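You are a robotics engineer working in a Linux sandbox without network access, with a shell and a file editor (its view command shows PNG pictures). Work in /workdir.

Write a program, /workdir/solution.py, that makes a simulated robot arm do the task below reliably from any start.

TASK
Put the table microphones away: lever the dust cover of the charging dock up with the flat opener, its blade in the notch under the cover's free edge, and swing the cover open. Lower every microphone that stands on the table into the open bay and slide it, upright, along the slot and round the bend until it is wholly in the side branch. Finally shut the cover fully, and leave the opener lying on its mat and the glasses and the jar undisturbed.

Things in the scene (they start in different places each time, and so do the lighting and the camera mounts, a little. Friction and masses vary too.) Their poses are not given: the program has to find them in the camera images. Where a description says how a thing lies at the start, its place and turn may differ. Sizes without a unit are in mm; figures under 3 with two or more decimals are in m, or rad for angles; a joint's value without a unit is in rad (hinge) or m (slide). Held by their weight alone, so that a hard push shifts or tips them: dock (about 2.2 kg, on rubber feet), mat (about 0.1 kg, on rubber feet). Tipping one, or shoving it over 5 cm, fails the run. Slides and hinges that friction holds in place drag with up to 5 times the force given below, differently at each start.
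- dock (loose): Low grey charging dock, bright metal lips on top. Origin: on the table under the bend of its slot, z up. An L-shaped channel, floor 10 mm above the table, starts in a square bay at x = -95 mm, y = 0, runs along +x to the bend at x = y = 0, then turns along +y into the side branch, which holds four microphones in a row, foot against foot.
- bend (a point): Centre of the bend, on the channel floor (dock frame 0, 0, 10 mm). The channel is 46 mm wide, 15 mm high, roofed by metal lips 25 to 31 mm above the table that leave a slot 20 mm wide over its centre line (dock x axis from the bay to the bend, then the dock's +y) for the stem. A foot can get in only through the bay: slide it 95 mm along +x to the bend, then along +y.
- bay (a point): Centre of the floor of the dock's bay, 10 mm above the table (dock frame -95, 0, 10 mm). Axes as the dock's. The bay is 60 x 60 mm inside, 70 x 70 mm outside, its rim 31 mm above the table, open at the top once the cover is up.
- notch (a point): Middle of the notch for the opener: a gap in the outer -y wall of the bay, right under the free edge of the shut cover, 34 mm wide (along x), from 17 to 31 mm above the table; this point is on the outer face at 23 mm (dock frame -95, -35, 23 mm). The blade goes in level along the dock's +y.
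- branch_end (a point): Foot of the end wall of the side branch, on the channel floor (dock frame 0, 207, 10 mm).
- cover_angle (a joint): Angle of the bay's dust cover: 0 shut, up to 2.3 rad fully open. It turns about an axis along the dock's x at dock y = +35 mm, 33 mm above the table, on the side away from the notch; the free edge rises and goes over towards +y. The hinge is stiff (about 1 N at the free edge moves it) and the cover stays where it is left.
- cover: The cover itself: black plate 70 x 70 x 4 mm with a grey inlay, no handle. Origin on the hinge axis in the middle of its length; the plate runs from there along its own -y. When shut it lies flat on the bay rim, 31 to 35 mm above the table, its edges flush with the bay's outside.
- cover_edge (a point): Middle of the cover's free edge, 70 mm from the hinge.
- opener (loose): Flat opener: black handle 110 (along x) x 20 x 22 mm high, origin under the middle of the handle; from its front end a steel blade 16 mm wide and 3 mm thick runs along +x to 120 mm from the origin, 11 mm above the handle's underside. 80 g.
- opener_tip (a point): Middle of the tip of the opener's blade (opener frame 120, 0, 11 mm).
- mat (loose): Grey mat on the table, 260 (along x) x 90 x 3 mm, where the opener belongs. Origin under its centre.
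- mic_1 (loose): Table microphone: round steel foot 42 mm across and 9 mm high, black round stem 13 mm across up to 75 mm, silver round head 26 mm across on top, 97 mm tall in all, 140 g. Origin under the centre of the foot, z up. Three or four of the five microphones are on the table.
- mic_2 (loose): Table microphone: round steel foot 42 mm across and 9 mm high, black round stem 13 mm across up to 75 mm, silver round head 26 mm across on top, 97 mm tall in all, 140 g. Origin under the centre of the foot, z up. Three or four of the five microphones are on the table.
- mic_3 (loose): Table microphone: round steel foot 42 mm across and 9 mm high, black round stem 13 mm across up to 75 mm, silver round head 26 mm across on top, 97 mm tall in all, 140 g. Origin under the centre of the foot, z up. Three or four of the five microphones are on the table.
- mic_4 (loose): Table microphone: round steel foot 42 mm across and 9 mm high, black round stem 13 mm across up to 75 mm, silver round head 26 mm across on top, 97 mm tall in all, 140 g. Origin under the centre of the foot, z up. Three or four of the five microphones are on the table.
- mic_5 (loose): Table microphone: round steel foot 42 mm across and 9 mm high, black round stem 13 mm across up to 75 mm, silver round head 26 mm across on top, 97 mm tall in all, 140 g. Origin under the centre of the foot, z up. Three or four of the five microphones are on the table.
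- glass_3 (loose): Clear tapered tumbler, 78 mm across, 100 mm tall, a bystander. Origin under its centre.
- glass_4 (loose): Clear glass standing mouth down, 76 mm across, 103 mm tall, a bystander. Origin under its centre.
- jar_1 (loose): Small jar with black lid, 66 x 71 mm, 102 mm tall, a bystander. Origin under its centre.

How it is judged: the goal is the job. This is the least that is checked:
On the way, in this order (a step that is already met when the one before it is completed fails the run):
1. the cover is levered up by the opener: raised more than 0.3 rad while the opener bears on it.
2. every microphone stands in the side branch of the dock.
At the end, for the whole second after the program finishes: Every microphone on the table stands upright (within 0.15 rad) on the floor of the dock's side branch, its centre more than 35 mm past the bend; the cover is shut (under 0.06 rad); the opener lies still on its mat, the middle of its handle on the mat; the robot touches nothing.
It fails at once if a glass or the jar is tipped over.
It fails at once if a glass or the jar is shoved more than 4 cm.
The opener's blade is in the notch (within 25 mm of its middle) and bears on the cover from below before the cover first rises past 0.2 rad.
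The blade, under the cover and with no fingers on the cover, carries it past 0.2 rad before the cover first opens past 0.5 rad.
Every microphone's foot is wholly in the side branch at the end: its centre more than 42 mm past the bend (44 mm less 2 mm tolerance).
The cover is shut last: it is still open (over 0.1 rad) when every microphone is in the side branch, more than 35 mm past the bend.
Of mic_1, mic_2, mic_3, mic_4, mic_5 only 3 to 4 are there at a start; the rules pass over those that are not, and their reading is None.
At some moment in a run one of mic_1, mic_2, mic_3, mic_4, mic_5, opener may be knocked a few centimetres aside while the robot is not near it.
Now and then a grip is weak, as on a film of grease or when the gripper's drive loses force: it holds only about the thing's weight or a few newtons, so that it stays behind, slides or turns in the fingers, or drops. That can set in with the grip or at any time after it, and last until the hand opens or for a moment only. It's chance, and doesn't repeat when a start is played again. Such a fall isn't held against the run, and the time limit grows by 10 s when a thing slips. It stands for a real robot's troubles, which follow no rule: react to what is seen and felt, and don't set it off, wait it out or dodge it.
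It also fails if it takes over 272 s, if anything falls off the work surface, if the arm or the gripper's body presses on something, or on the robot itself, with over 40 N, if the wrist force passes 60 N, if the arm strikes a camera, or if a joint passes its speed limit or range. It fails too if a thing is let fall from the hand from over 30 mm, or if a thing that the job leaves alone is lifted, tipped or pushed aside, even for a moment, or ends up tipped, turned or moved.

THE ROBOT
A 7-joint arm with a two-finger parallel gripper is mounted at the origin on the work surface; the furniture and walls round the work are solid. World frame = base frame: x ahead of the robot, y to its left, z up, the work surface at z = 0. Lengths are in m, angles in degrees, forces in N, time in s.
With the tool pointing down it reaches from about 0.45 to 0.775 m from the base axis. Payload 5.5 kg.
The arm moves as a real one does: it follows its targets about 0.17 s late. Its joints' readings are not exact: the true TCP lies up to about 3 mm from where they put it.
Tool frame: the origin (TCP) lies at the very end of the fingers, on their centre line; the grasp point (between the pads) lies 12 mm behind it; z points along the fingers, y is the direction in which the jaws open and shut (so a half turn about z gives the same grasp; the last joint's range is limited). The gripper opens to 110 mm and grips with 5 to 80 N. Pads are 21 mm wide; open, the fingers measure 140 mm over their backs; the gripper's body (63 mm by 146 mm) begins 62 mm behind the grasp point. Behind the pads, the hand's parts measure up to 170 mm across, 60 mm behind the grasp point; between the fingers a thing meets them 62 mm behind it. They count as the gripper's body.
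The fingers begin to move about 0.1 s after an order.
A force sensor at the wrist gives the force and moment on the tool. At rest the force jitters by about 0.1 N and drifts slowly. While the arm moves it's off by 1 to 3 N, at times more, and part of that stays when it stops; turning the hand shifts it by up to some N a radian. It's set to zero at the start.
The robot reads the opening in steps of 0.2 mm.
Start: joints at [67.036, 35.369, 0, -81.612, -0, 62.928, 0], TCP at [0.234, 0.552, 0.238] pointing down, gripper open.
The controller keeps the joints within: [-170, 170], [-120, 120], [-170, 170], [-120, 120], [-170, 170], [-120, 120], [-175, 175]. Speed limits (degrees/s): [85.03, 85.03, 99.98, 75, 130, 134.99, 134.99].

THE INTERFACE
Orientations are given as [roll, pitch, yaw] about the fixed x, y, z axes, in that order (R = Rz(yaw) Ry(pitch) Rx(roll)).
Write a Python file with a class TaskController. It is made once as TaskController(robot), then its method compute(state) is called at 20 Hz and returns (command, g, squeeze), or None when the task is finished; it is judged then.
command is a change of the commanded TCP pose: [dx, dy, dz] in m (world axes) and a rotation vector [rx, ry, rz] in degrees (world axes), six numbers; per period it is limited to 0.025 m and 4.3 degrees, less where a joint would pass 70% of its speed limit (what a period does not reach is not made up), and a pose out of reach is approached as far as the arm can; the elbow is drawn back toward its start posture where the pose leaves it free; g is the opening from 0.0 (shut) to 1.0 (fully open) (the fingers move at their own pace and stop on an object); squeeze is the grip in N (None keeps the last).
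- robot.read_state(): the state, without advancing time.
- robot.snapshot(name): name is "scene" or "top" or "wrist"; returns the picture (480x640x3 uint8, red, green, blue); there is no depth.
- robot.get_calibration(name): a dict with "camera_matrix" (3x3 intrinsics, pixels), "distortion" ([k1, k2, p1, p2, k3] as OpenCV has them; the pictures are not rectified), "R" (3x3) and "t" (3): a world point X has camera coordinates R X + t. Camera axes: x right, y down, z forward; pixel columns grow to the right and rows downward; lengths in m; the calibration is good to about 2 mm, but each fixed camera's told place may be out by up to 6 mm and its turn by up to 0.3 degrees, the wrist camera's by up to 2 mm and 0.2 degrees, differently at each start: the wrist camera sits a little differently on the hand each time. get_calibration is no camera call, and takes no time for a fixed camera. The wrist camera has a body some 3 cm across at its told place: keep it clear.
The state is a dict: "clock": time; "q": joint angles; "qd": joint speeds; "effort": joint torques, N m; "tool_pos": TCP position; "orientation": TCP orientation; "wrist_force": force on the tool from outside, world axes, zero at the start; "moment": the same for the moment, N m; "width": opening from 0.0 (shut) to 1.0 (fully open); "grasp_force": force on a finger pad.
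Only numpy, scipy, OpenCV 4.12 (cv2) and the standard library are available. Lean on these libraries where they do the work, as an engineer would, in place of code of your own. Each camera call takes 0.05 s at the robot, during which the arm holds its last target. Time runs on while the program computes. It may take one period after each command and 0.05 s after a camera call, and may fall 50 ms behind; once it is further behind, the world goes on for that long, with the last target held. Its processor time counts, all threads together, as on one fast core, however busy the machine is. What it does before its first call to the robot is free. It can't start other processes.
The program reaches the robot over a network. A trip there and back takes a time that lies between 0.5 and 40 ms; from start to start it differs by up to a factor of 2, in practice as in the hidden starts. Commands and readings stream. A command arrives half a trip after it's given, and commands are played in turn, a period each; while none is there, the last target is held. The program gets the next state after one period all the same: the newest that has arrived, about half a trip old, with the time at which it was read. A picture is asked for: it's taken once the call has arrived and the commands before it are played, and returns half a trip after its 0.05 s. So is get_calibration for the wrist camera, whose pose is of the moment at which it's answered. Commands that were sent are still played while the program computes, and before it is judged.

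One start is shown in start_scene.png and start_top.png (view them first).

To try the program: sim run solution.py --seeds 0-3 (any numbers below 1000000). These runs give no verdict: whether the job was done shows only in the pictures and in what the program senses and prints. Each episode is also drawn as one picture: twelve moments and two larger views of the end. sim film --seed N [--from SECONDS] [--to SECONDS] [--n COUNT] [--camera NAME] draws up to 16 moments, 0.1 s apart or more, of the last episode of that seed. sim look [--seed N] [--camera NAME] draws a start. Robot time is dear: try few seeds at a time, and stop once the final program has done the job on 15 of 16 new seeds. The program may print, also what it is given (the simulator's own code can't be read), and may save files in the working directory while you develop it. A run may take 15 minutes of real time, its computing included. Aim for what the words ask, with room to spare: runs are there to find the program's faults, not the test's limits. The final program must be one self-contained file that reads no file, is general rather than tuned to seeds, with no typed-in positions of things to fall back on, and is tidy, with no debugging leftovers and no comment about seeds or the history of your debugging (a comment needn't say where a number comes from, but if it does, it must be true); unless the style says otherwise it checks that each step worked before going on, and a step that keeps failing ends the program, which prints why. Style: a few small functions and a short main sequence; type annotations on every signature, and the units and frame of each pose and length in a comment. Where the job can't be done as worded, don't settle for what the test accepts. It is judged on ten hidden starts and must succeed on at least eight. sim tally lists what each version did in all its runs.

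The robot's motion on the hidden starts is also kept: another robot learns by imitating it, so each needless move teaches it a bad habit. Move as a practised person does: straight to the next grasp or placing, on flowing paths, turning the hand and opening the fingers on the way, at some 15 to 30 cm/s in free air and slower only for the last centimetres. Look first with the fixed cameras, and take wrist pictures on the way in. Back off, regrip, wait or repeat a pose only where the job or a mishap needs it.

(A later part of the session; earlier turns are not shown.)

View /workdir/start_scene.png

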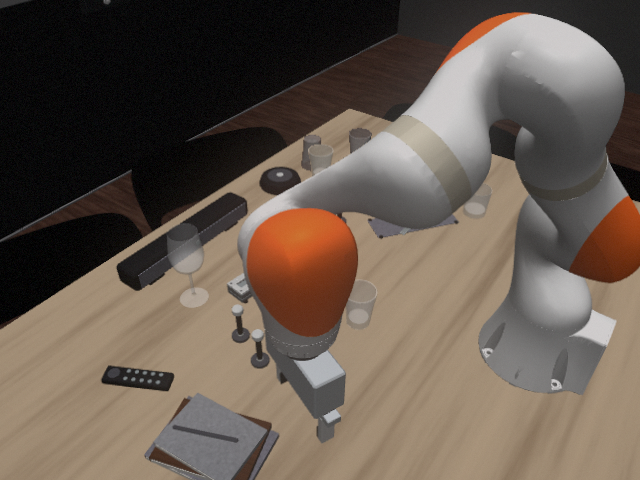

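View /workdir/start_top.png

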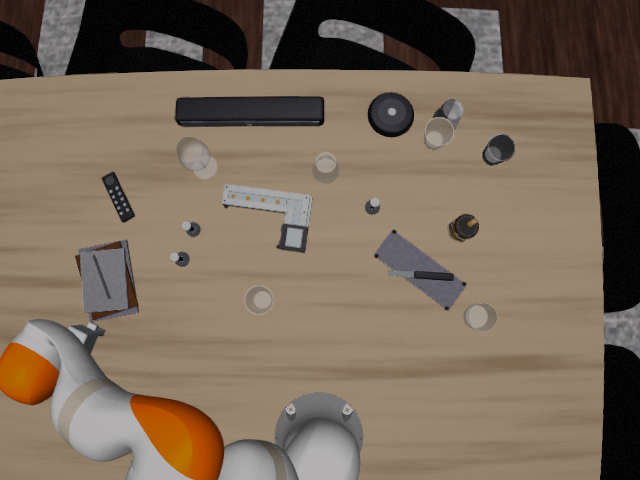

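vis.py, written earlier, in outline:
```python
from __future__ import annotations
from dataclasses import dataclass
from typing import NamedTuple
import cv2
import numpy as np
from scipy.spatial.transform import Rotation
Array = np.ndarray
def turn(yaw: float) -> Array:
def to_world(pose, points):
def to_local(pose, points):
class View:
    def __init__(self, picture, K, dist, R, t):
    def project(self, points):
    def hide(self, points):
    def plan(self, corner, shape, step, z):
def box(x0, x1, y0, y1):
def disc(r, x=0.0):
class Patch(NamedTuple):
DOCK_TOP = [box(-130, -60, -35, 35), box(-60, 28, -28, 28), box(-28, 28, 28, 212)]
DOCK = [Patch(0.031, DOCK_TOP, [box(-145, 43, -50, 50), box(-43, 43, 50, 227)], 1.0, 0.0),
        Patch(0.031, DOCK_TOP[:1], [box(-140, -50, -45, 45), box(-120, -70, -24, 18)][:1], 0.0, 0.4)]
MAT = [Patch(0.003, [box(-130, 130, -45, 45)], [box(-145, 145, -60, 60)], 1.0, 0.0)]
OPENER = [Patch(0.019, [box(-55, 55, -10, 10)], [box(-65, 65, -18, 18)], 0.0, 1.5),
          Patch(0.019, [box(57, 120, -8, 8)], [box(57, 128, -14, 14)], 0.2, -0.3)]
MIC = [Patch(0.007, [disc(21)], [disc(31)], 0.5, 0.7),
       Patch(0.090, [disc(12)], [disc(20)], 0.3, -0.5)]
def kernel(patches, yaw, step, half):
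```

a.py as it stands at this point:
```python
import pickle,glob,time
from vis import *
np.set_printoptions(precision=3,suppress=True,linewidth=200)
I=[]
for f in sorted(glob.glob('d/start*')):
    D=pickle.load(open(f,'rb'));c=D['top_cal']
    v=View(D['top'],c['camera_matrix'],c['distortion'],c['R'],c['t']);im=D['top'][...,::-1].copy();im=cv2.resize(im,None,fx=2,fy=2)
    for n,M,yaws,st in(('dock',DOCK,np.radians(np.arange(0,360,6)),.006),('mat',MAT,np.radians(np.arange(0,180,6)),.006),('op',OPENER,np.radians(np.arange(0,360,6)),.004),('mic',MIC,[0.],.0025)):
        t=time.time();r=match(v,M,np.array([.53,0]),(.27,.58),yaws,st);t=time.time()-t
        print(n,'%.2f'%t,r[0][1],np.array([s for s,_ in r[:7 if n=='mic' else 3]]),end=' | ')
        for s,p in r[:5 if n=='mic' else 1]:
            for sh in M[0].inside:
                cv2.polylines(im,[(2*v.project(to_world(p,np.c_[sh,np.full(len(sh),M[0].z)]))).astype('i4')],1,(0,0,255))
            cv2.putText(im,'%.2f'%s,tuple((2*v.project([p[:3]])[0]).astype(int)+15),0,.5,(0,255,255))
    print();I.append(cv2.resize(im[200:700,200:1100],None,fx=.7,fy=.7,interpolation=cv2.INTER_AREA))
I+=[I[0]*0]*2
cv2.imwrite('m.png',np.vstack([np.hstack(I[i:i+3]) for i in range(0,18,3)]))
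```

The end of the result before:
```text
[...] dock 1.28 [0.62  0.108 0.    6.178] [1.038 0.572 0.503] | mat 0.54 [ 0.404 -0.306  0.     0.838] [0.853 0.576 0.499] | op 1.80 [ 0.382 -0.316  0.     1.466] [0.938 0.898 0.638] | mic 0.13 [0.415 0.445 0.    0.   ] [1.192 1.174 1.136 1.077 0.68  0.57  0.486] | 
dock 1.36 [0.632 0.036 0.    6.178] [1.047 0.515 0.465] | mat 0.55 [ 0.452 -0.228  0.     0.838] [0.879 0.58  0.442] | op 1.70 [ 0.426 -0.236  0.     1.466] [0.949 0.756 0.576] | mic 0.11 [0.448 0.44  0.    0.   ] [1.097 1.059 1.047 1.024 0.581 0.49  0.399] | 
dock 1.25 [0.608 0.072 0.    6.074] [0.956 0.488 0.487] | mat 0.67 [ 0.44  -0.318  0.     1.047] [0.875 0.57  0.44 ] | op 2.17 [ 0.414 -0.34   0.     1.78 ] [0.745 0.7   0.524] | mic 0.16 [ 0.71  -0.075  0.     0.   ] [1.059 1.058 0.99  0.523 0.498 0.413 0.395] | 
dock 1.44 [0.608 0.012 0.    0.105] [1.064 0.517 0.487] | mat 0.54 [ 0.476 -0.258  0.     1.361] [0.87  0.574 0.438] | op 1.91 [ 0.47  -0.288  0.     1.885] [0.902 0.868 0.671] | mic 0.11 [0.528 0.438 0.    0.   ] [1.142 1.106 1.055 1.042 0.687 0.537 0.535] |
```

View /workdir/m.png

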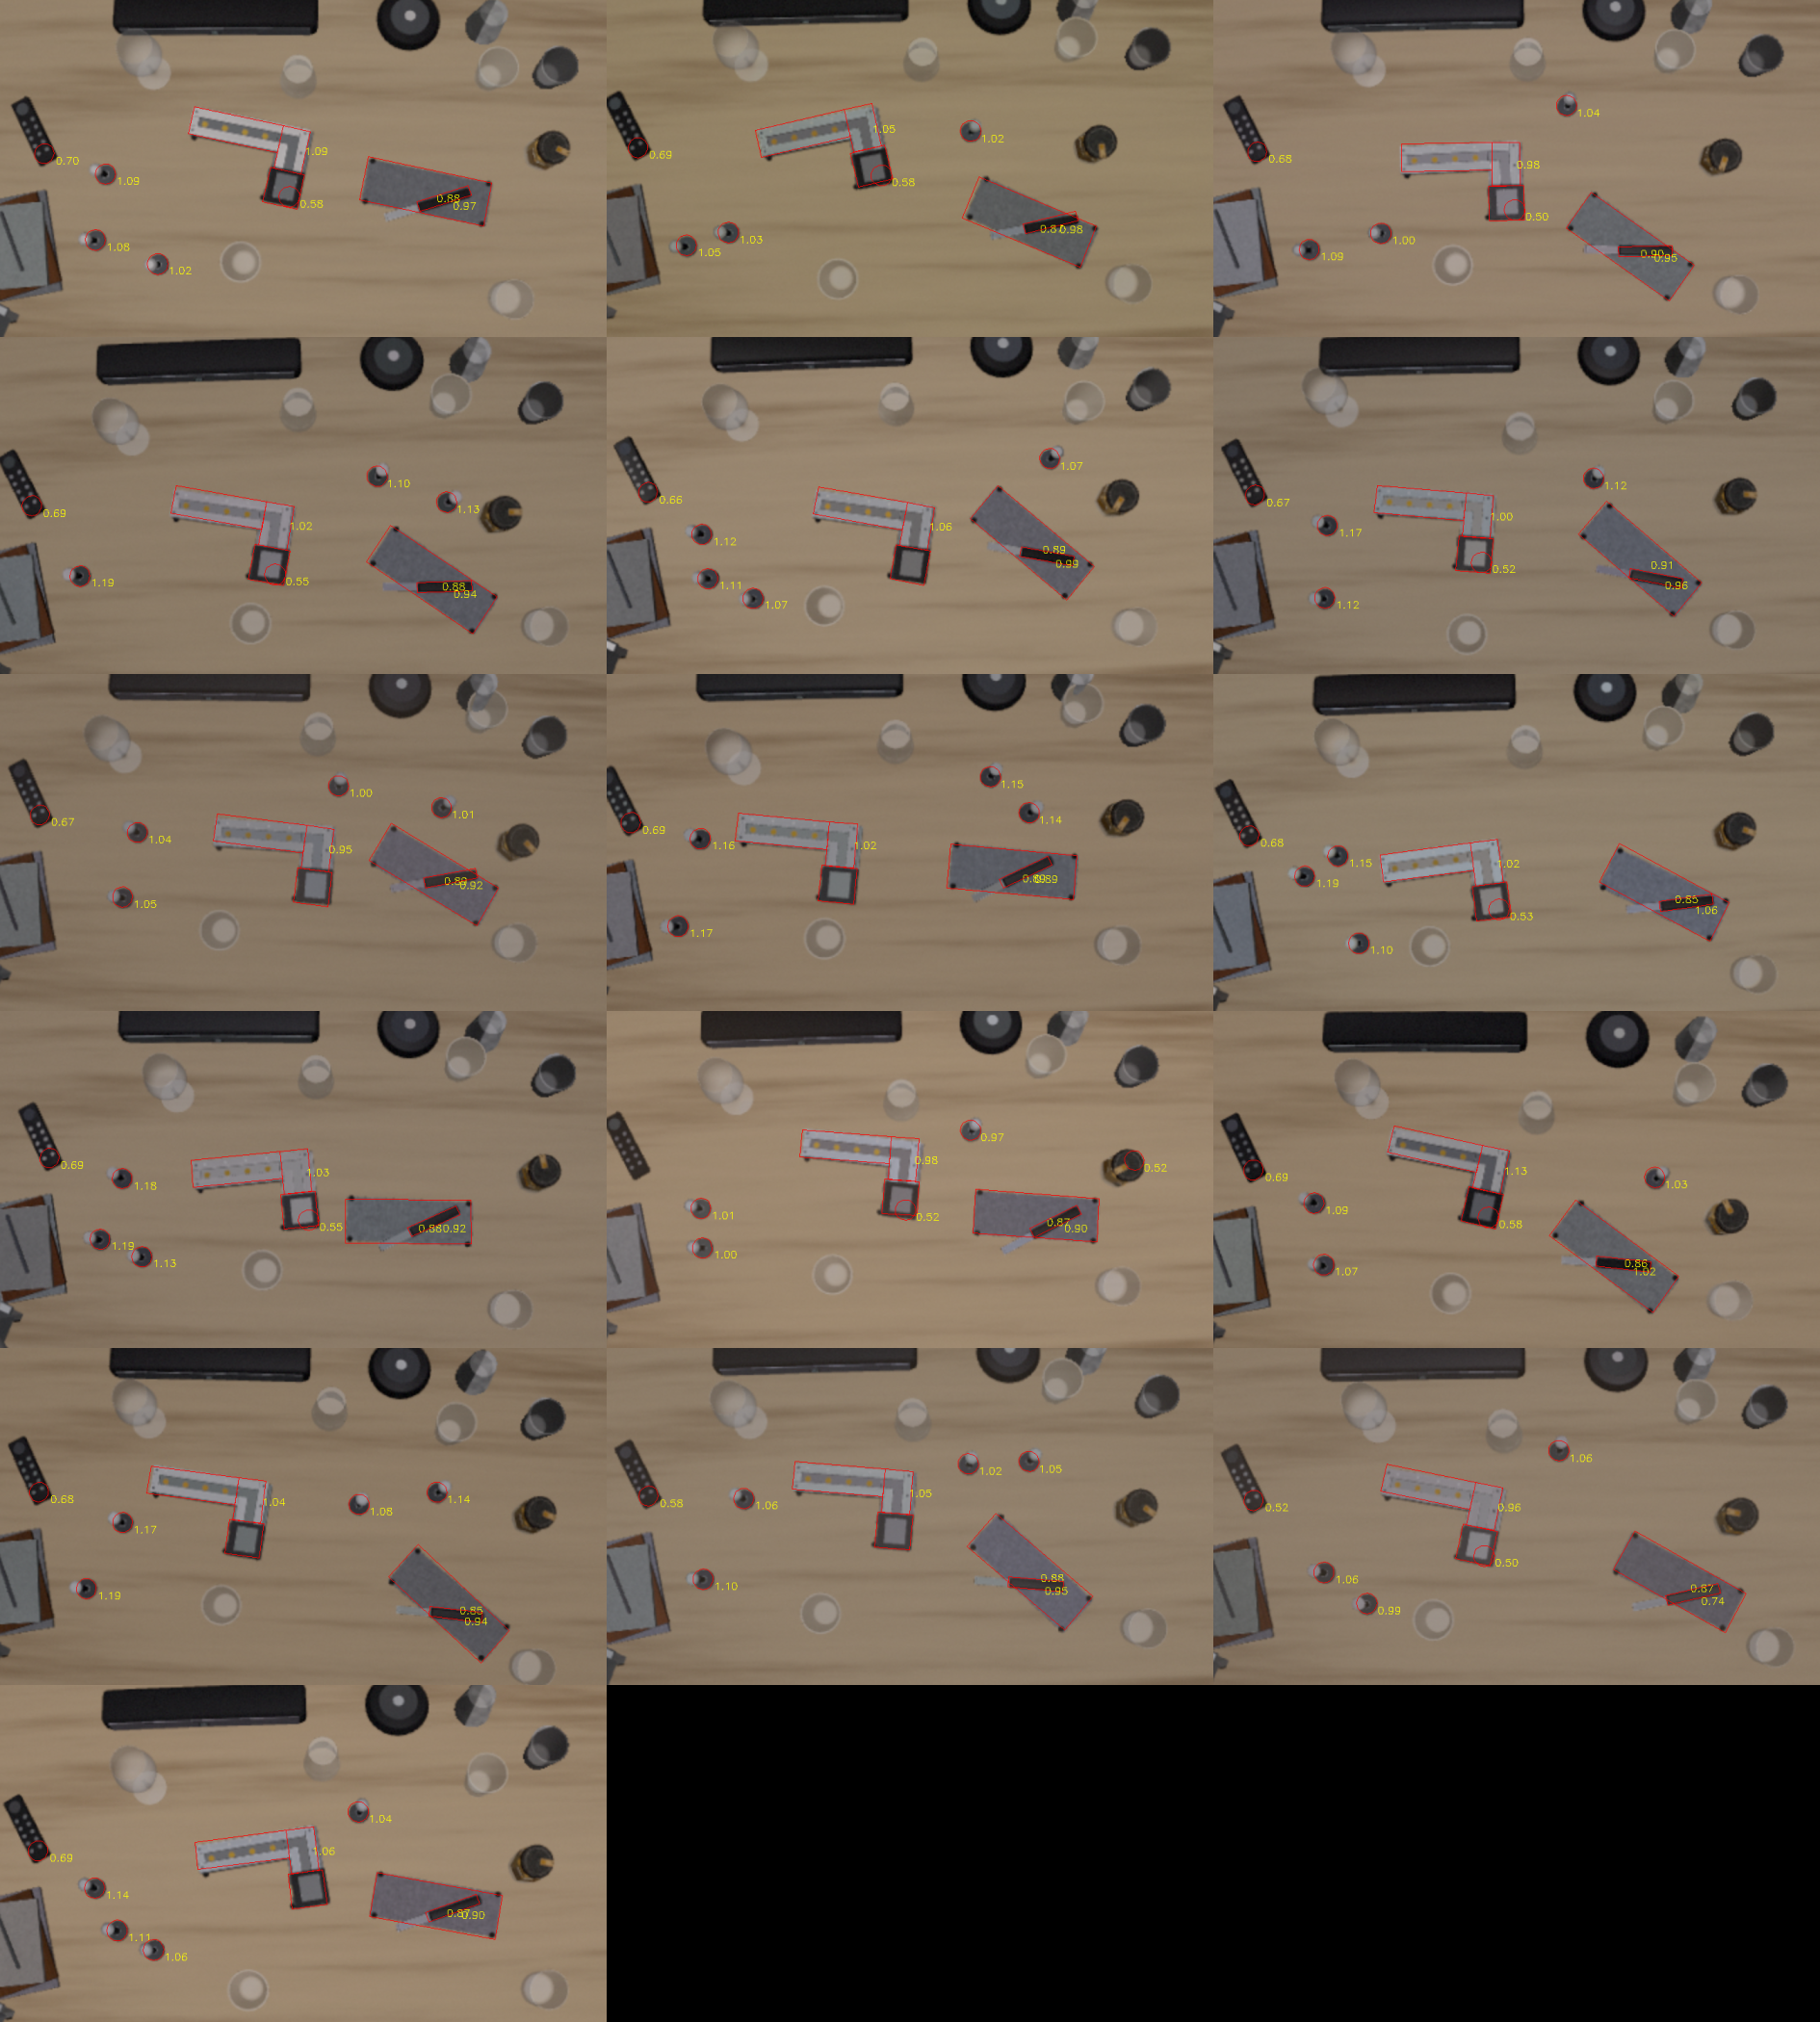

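```bash
cd /workdir; cat >> vis.py <<'E'

def wall(x0, y0, x1, y1, top, bottom=np.nan, gap=3.0):
    a, b = np.array([x0, y0], float), np.array([x1, y1], float)
    n = int(np.linalg.norm(b - a) / gap)
    xy = a + (np.arange(n)[:, None] + 0.5) / n * (b - a)
    along = (b - a) / np.linalg.norm(b - a)
    return np.c_[xy / 1000, np.tile([top / 1000, bottom / 1000, along[1], -along[0]], (n, 1))]
def rim(r, top, bottom):
    a = np.linspace(0, 2 * np.pi, 60, endpoint=False)
    n = np.c_[np.cos(a), np.sin(a)]
    return np.c_[r * n / 1000, np.tile([top / 1000, bottom / 1000], (60, 1)), n]
LIPS = np.vstack([wall(-58,-28,28,-28,31), wall(28,-28,28,210,31), wall(-28,210,-28,30,31), wall(-10,10,-10,200,31),
                  wall(10,200,10,-10,31), wall(-58,10,-10,10,31), wall(10,-10,-58,-10,31), wall(-30,28,-58,28,31)])
SHUT = np.vstack([wall(-128,-35,-62,-35,34.7), wall(-130,33,-130,-33,34.7), wall(-60,-33,-60,33,34.7),
                  wall(-120,-24,-70,-24,35.3,35.3), wall(-70,-24,-70,18,35.3,35.3), wall(-70,18,-120,18,35.3,35.3), wall(-120,18,-120,-24,35.3,35.3)])
FOOT = rim(20.7, 9, 0)
BLADE = np.vstack([wall(58,-8,120,-8,12.5,9.5,2), wall(120,-8,120,8,12.5,9.5,1), wall(120,8,58,8,12.5,9.5,2)])
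HANDLE = np.vstack([wall(-50,-10,50,-10,20,2), wall(50,10,-50,10,20,2), wall(-55,7,-55,-7,20,2,1), wall(55,-7,55,7,20,12.5,1)])

def edge_offsets(view, pixels, normals, reach):
    steps = np.arange(-reach - 2, reach + 3)
    grid = (pixels[:, None] + steps[None, :, None] * normals[:, None]).astype(np.float32)
    profile = cv2.remap(view.smooth, grid, None, cv2.INTER_LINEAR).astype(np.float32)
    slope = np.linalg.norm(profile[:, 2:] - profile[:, :-2], axis=2)
    peak = (slope[:, 1:-1] >= slope[:, 2:]) & (slope[:, 1:-1] >= slope[:, :-2]) & (slope[:, 1:-1] > 7)
    merit = peak * np.sqrt(slope[:, 1:-1]) * np.exp(-0.5 * (steps[2:-2] / (0.7 * reach)) ** 2)
    i, k = np.arange(len(pixels)), merit.argmax(axis=1)
    a, b, c = slope[i, k], slope[i, k + 1], slope[i, k + 2]
    return np.where(peak[i, k], steps[k + 2] + 0.5 * (c - a) / np.maximum(2 * b - a - c, 1e-3), np.nan)

def fit(view, edges, pose, slack, dbg=None):
    view.smooth=cv2.GaussianBlur(view.picture,(3,3),0.7)
    start, pose = pose, pose.copy()
    facing = ((to_local(pose, view.eye)[:2] - edges[:, :2]) * edges[:, 4:]).sum(axis=1) > 0
    points = np.c_[edges[:, :2], np.where(facing, edges[:, 3], edges[:, 2])]
    ahead = points + 0.001 * np.c_[-edges[:, 5], edges[:, 4], np.zeros(len(edges))]
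    usable = np.isfinite(points[:, 2])
    points, ahead = points[usable], ahead[usable]
    for reach in (10, 6, 3, 2):
        pixels = view.project(to_world(pose, points))
        normals = (view.project(to_world(pose, ahead)) - pixels) @ [[0, 1], [-1, 0]]
        normals /= np.linalg.norm(normals, axis=1, keepdims=True)
        seen = cv2.remap(view.clear, pixels[None].astype(np.float32), None, cv2.INTER_NEAREST)[0] > 0
        offsets = edge_offsets(view, pixels, normals, reach)
        found = seen & np.isfinite(offsets)
        J = np.stack([((view.project(to_world(pose + 1e-4 * d, points)) - pixels) * normals).sum(axis=1) / 1e-4 for d in np.eye(4)], axis=1)[found]
        change = np.zeros(4)
        for scale in (reach, reach / 2, reach / 4, reach / 4):
            w = 1 / (1 + ((offsets[found] - J @ change) / scale) ** 2) ** 2
            prior = 1 / np.asarray(slack) ** 2
            change = np.linalg.solve(J.T * w @ J + np.diag(prior), J.T * w @ offsets[found] + prior * (start - pose))
        pose += change
    res=offsets[found] - J @ change
    good = np.abs(res) < 1.0
    if dbg is not None: dbg.append((pixels[seen],pixels[found][good],res))
    return pose, good.sum() / max(seen.sum(), 30)
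E
cat > a.py <<E
import pickle,glob,time
from vis import *
np.set_printoptions(precision=4,suppress=True,linewidth=200)
log,pics=pickle.load(open('d/p2.pkl','rb'))
I=[]
for p in pics:
    c=p['cal']
    if p['cam']!='wrist' or p['tag']=='start':continue
    for u in ((1,.4) if p['tag']=='mv' else (1,)):
        pos=p['a']['tool_pos']*(1-u)+p['b']['tool_pos']*u; ori=p['a']['orientation'][2]*(1-u)+p['b']['orientation'][2]*u
        Rd=turn(np.radians(ori-p['d']['orientation'][2]));eye=Rd@(-c['R'].T@c['t']-p['d']['tool_pos'])+pos;R=c['R']@Rd.T
        v=View(p['im'],c['camera_matrix'],c['distortion'],R,-R@eye);dbg=[]
        M,E,g,sl={'d':(DOCK,np.vstack([LIPS,SHUT]),[.638,.036,0,-.19],[.02,.02,.004,.1]),'o':(OPENER,np.vstack([BLADE,HANDLE]),[.526,-.268,.003,1.885],[.02,.02,.004,.1]),'m':(MIC,FOOT,[.575,.422,0,0],[.02,.02,.01,1e-4])}[{'mv':'d','shut':'m'}.get(p['tag'],p['tag'][0])]
        t=time.time();s,q=match(v,M,np.array(g),(.03,.03),[g[3]],.002)[0];t1=time.time();q[2]=g[2]
        r=fit(v,E,q,sl,dbg);print(p['tag'],u,'%.2f'%s,q,r,'%.3f %.3f'%(t1-t,time.time()-t1),np.median(abs(dbg[0][2])))
    im=p['im'][...,::-1].copy()
    for a in dbg[0][0]:cv2.circle(im,a.round().astype(int),1,(0,0,255),-1)
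    for a in dbg[0][1]:cv2.circle(im,a.round().astype(int),1,(0,255,0),-1)
    I.append(im)
cv2.imwrite('m.png',np.vstack([np.hstack(I[i:i+3]) for i in range(0,12,3)]))
E
python3 a.py
```

View /workdir/m.png

```text
mv 1 0.63 [ 0.632  0.028  0.    -0.19 ] (array([ 0.6271,  0.0392,  0.0088, -0.1886]), np.float64(0.4541284403669725)) 0.092 0.025 0.19400639586380541
mv 0.4 0.63 [ 0.622  0.038  0.    -0.19 ] (array([ 0.6195,  0.0482,  0.0088, -0.1931]), np.float64(0.44954128440366975)) 0.058 0.019 0.15878069262775174
mv 1 0.87 [ 0.646  0.03   0.    -0.19 ] (array([ 0.6463,  0.03  ,  0.0011, -0.1887]), np.float64(0.8448275862068966)) 0.062 0.021 0.07281265009842663
mv 0.4 0.87 [ 0.64   0.036  0.    -0.19 ] (array([ 0.6406,  0.0372,  0.001 , -0.1924]), np.float64(0.8448275862068966)) 0.047 0.021 0.07119790760969676
dock_hi 1 0.96 [ 0.64   0.036  0.    -0.19 ] (array([ 0.6408,  0.0371,  0.0008, -0.1921]), np.float64(0.8857142857142857)) 0.051 0.020 0.08637036169353852
mv 1 0.93 [ 0.64   0.032  0.    -0.19 ] (array([ 0.6408,  0.0304, -0.0039, -0.1917]), np.float64(0.8769230769230769)) 0.059 0.021 0.07519238505540493
mv 0.4 0.92 [ 0.64   0.036  0.    -0.19 ] (array([ 0.6408,  0.037 ,  0.0006, -0.1917]), np.float64(0.8769230769230769)) 0.042 0.020 0.0785121351199875
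dock_mid 1 0.75 [ 0.642  0.038  0.    -0.19 ] (array([ 0.6411,  0.0373,  0.0009, -0.1905]), np.float64(0.8407960199004975)) 0.053 0.019 0.08702463587926622
mv 1 0.78 [ 0.64   0.042  0.    -0.19 ] (array([ 0.6403,  0.0417, -0.0038, -0.1906]), np.float64(0.8584070796460177)) 0.050 0.021 0.09364655249237026
mv 0.4 0.78 [ 0.64   0.038  0.    -0.19 ] (array([ 0.6409,  0.0377,  0.0008, -0.1907]), np.float64(0.8584070796460177)) 0.057 0.021 0.09342989538009833
dock_low 1 0.80 [ 0.642  0.038  0.    -0.19 ] (array([ 0.641 ,  0.0378,  0.0012, -0.1916]), np.float64(0.8468468468468469)) 0.055 0.022 0.10551969754305343
opener 1 1.07 [ 0.526 -0.266  0.003  1.885] (array([ 0.5256, -0.2665,  0.0043,  1.8682]), np.float64(0.9593023255813954)) 0.023 0.017 0.17778718410726335
opener_lo 1 1.09 [ 0.526 -0.266  0.003  1.885] (array([ 0.5252, -0.2655,  0.0056,  1.8643]), np.float64(0.7083333333333334)) 0.024 0.017 0.39926832889144176
mic 1 1.20 [0.571 0.424 0.    0.   ] (array([ 0.5709,  0.4224, -0.0016, -0.    ]), np.float64(0.8166666666666667)) 0.016 0.015 0.22221154081423772
mic_lo 1 1.24 [0.571 0.422 0.    0.   ] (array([ 0.5709,  0.422 , -0.0026, -0.    ]), np.float64(0.8833333333333333)) 0.015 0.014 0.3597787398682837
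shut 1 1.11 [0.571 0.424 0.    0.   ] (array([ 0.571 ,  0.4218, -0.0027, -0.    ]), np.float64(0.9166666666666666)) 0.016 0.015 0.33974727699656493
```

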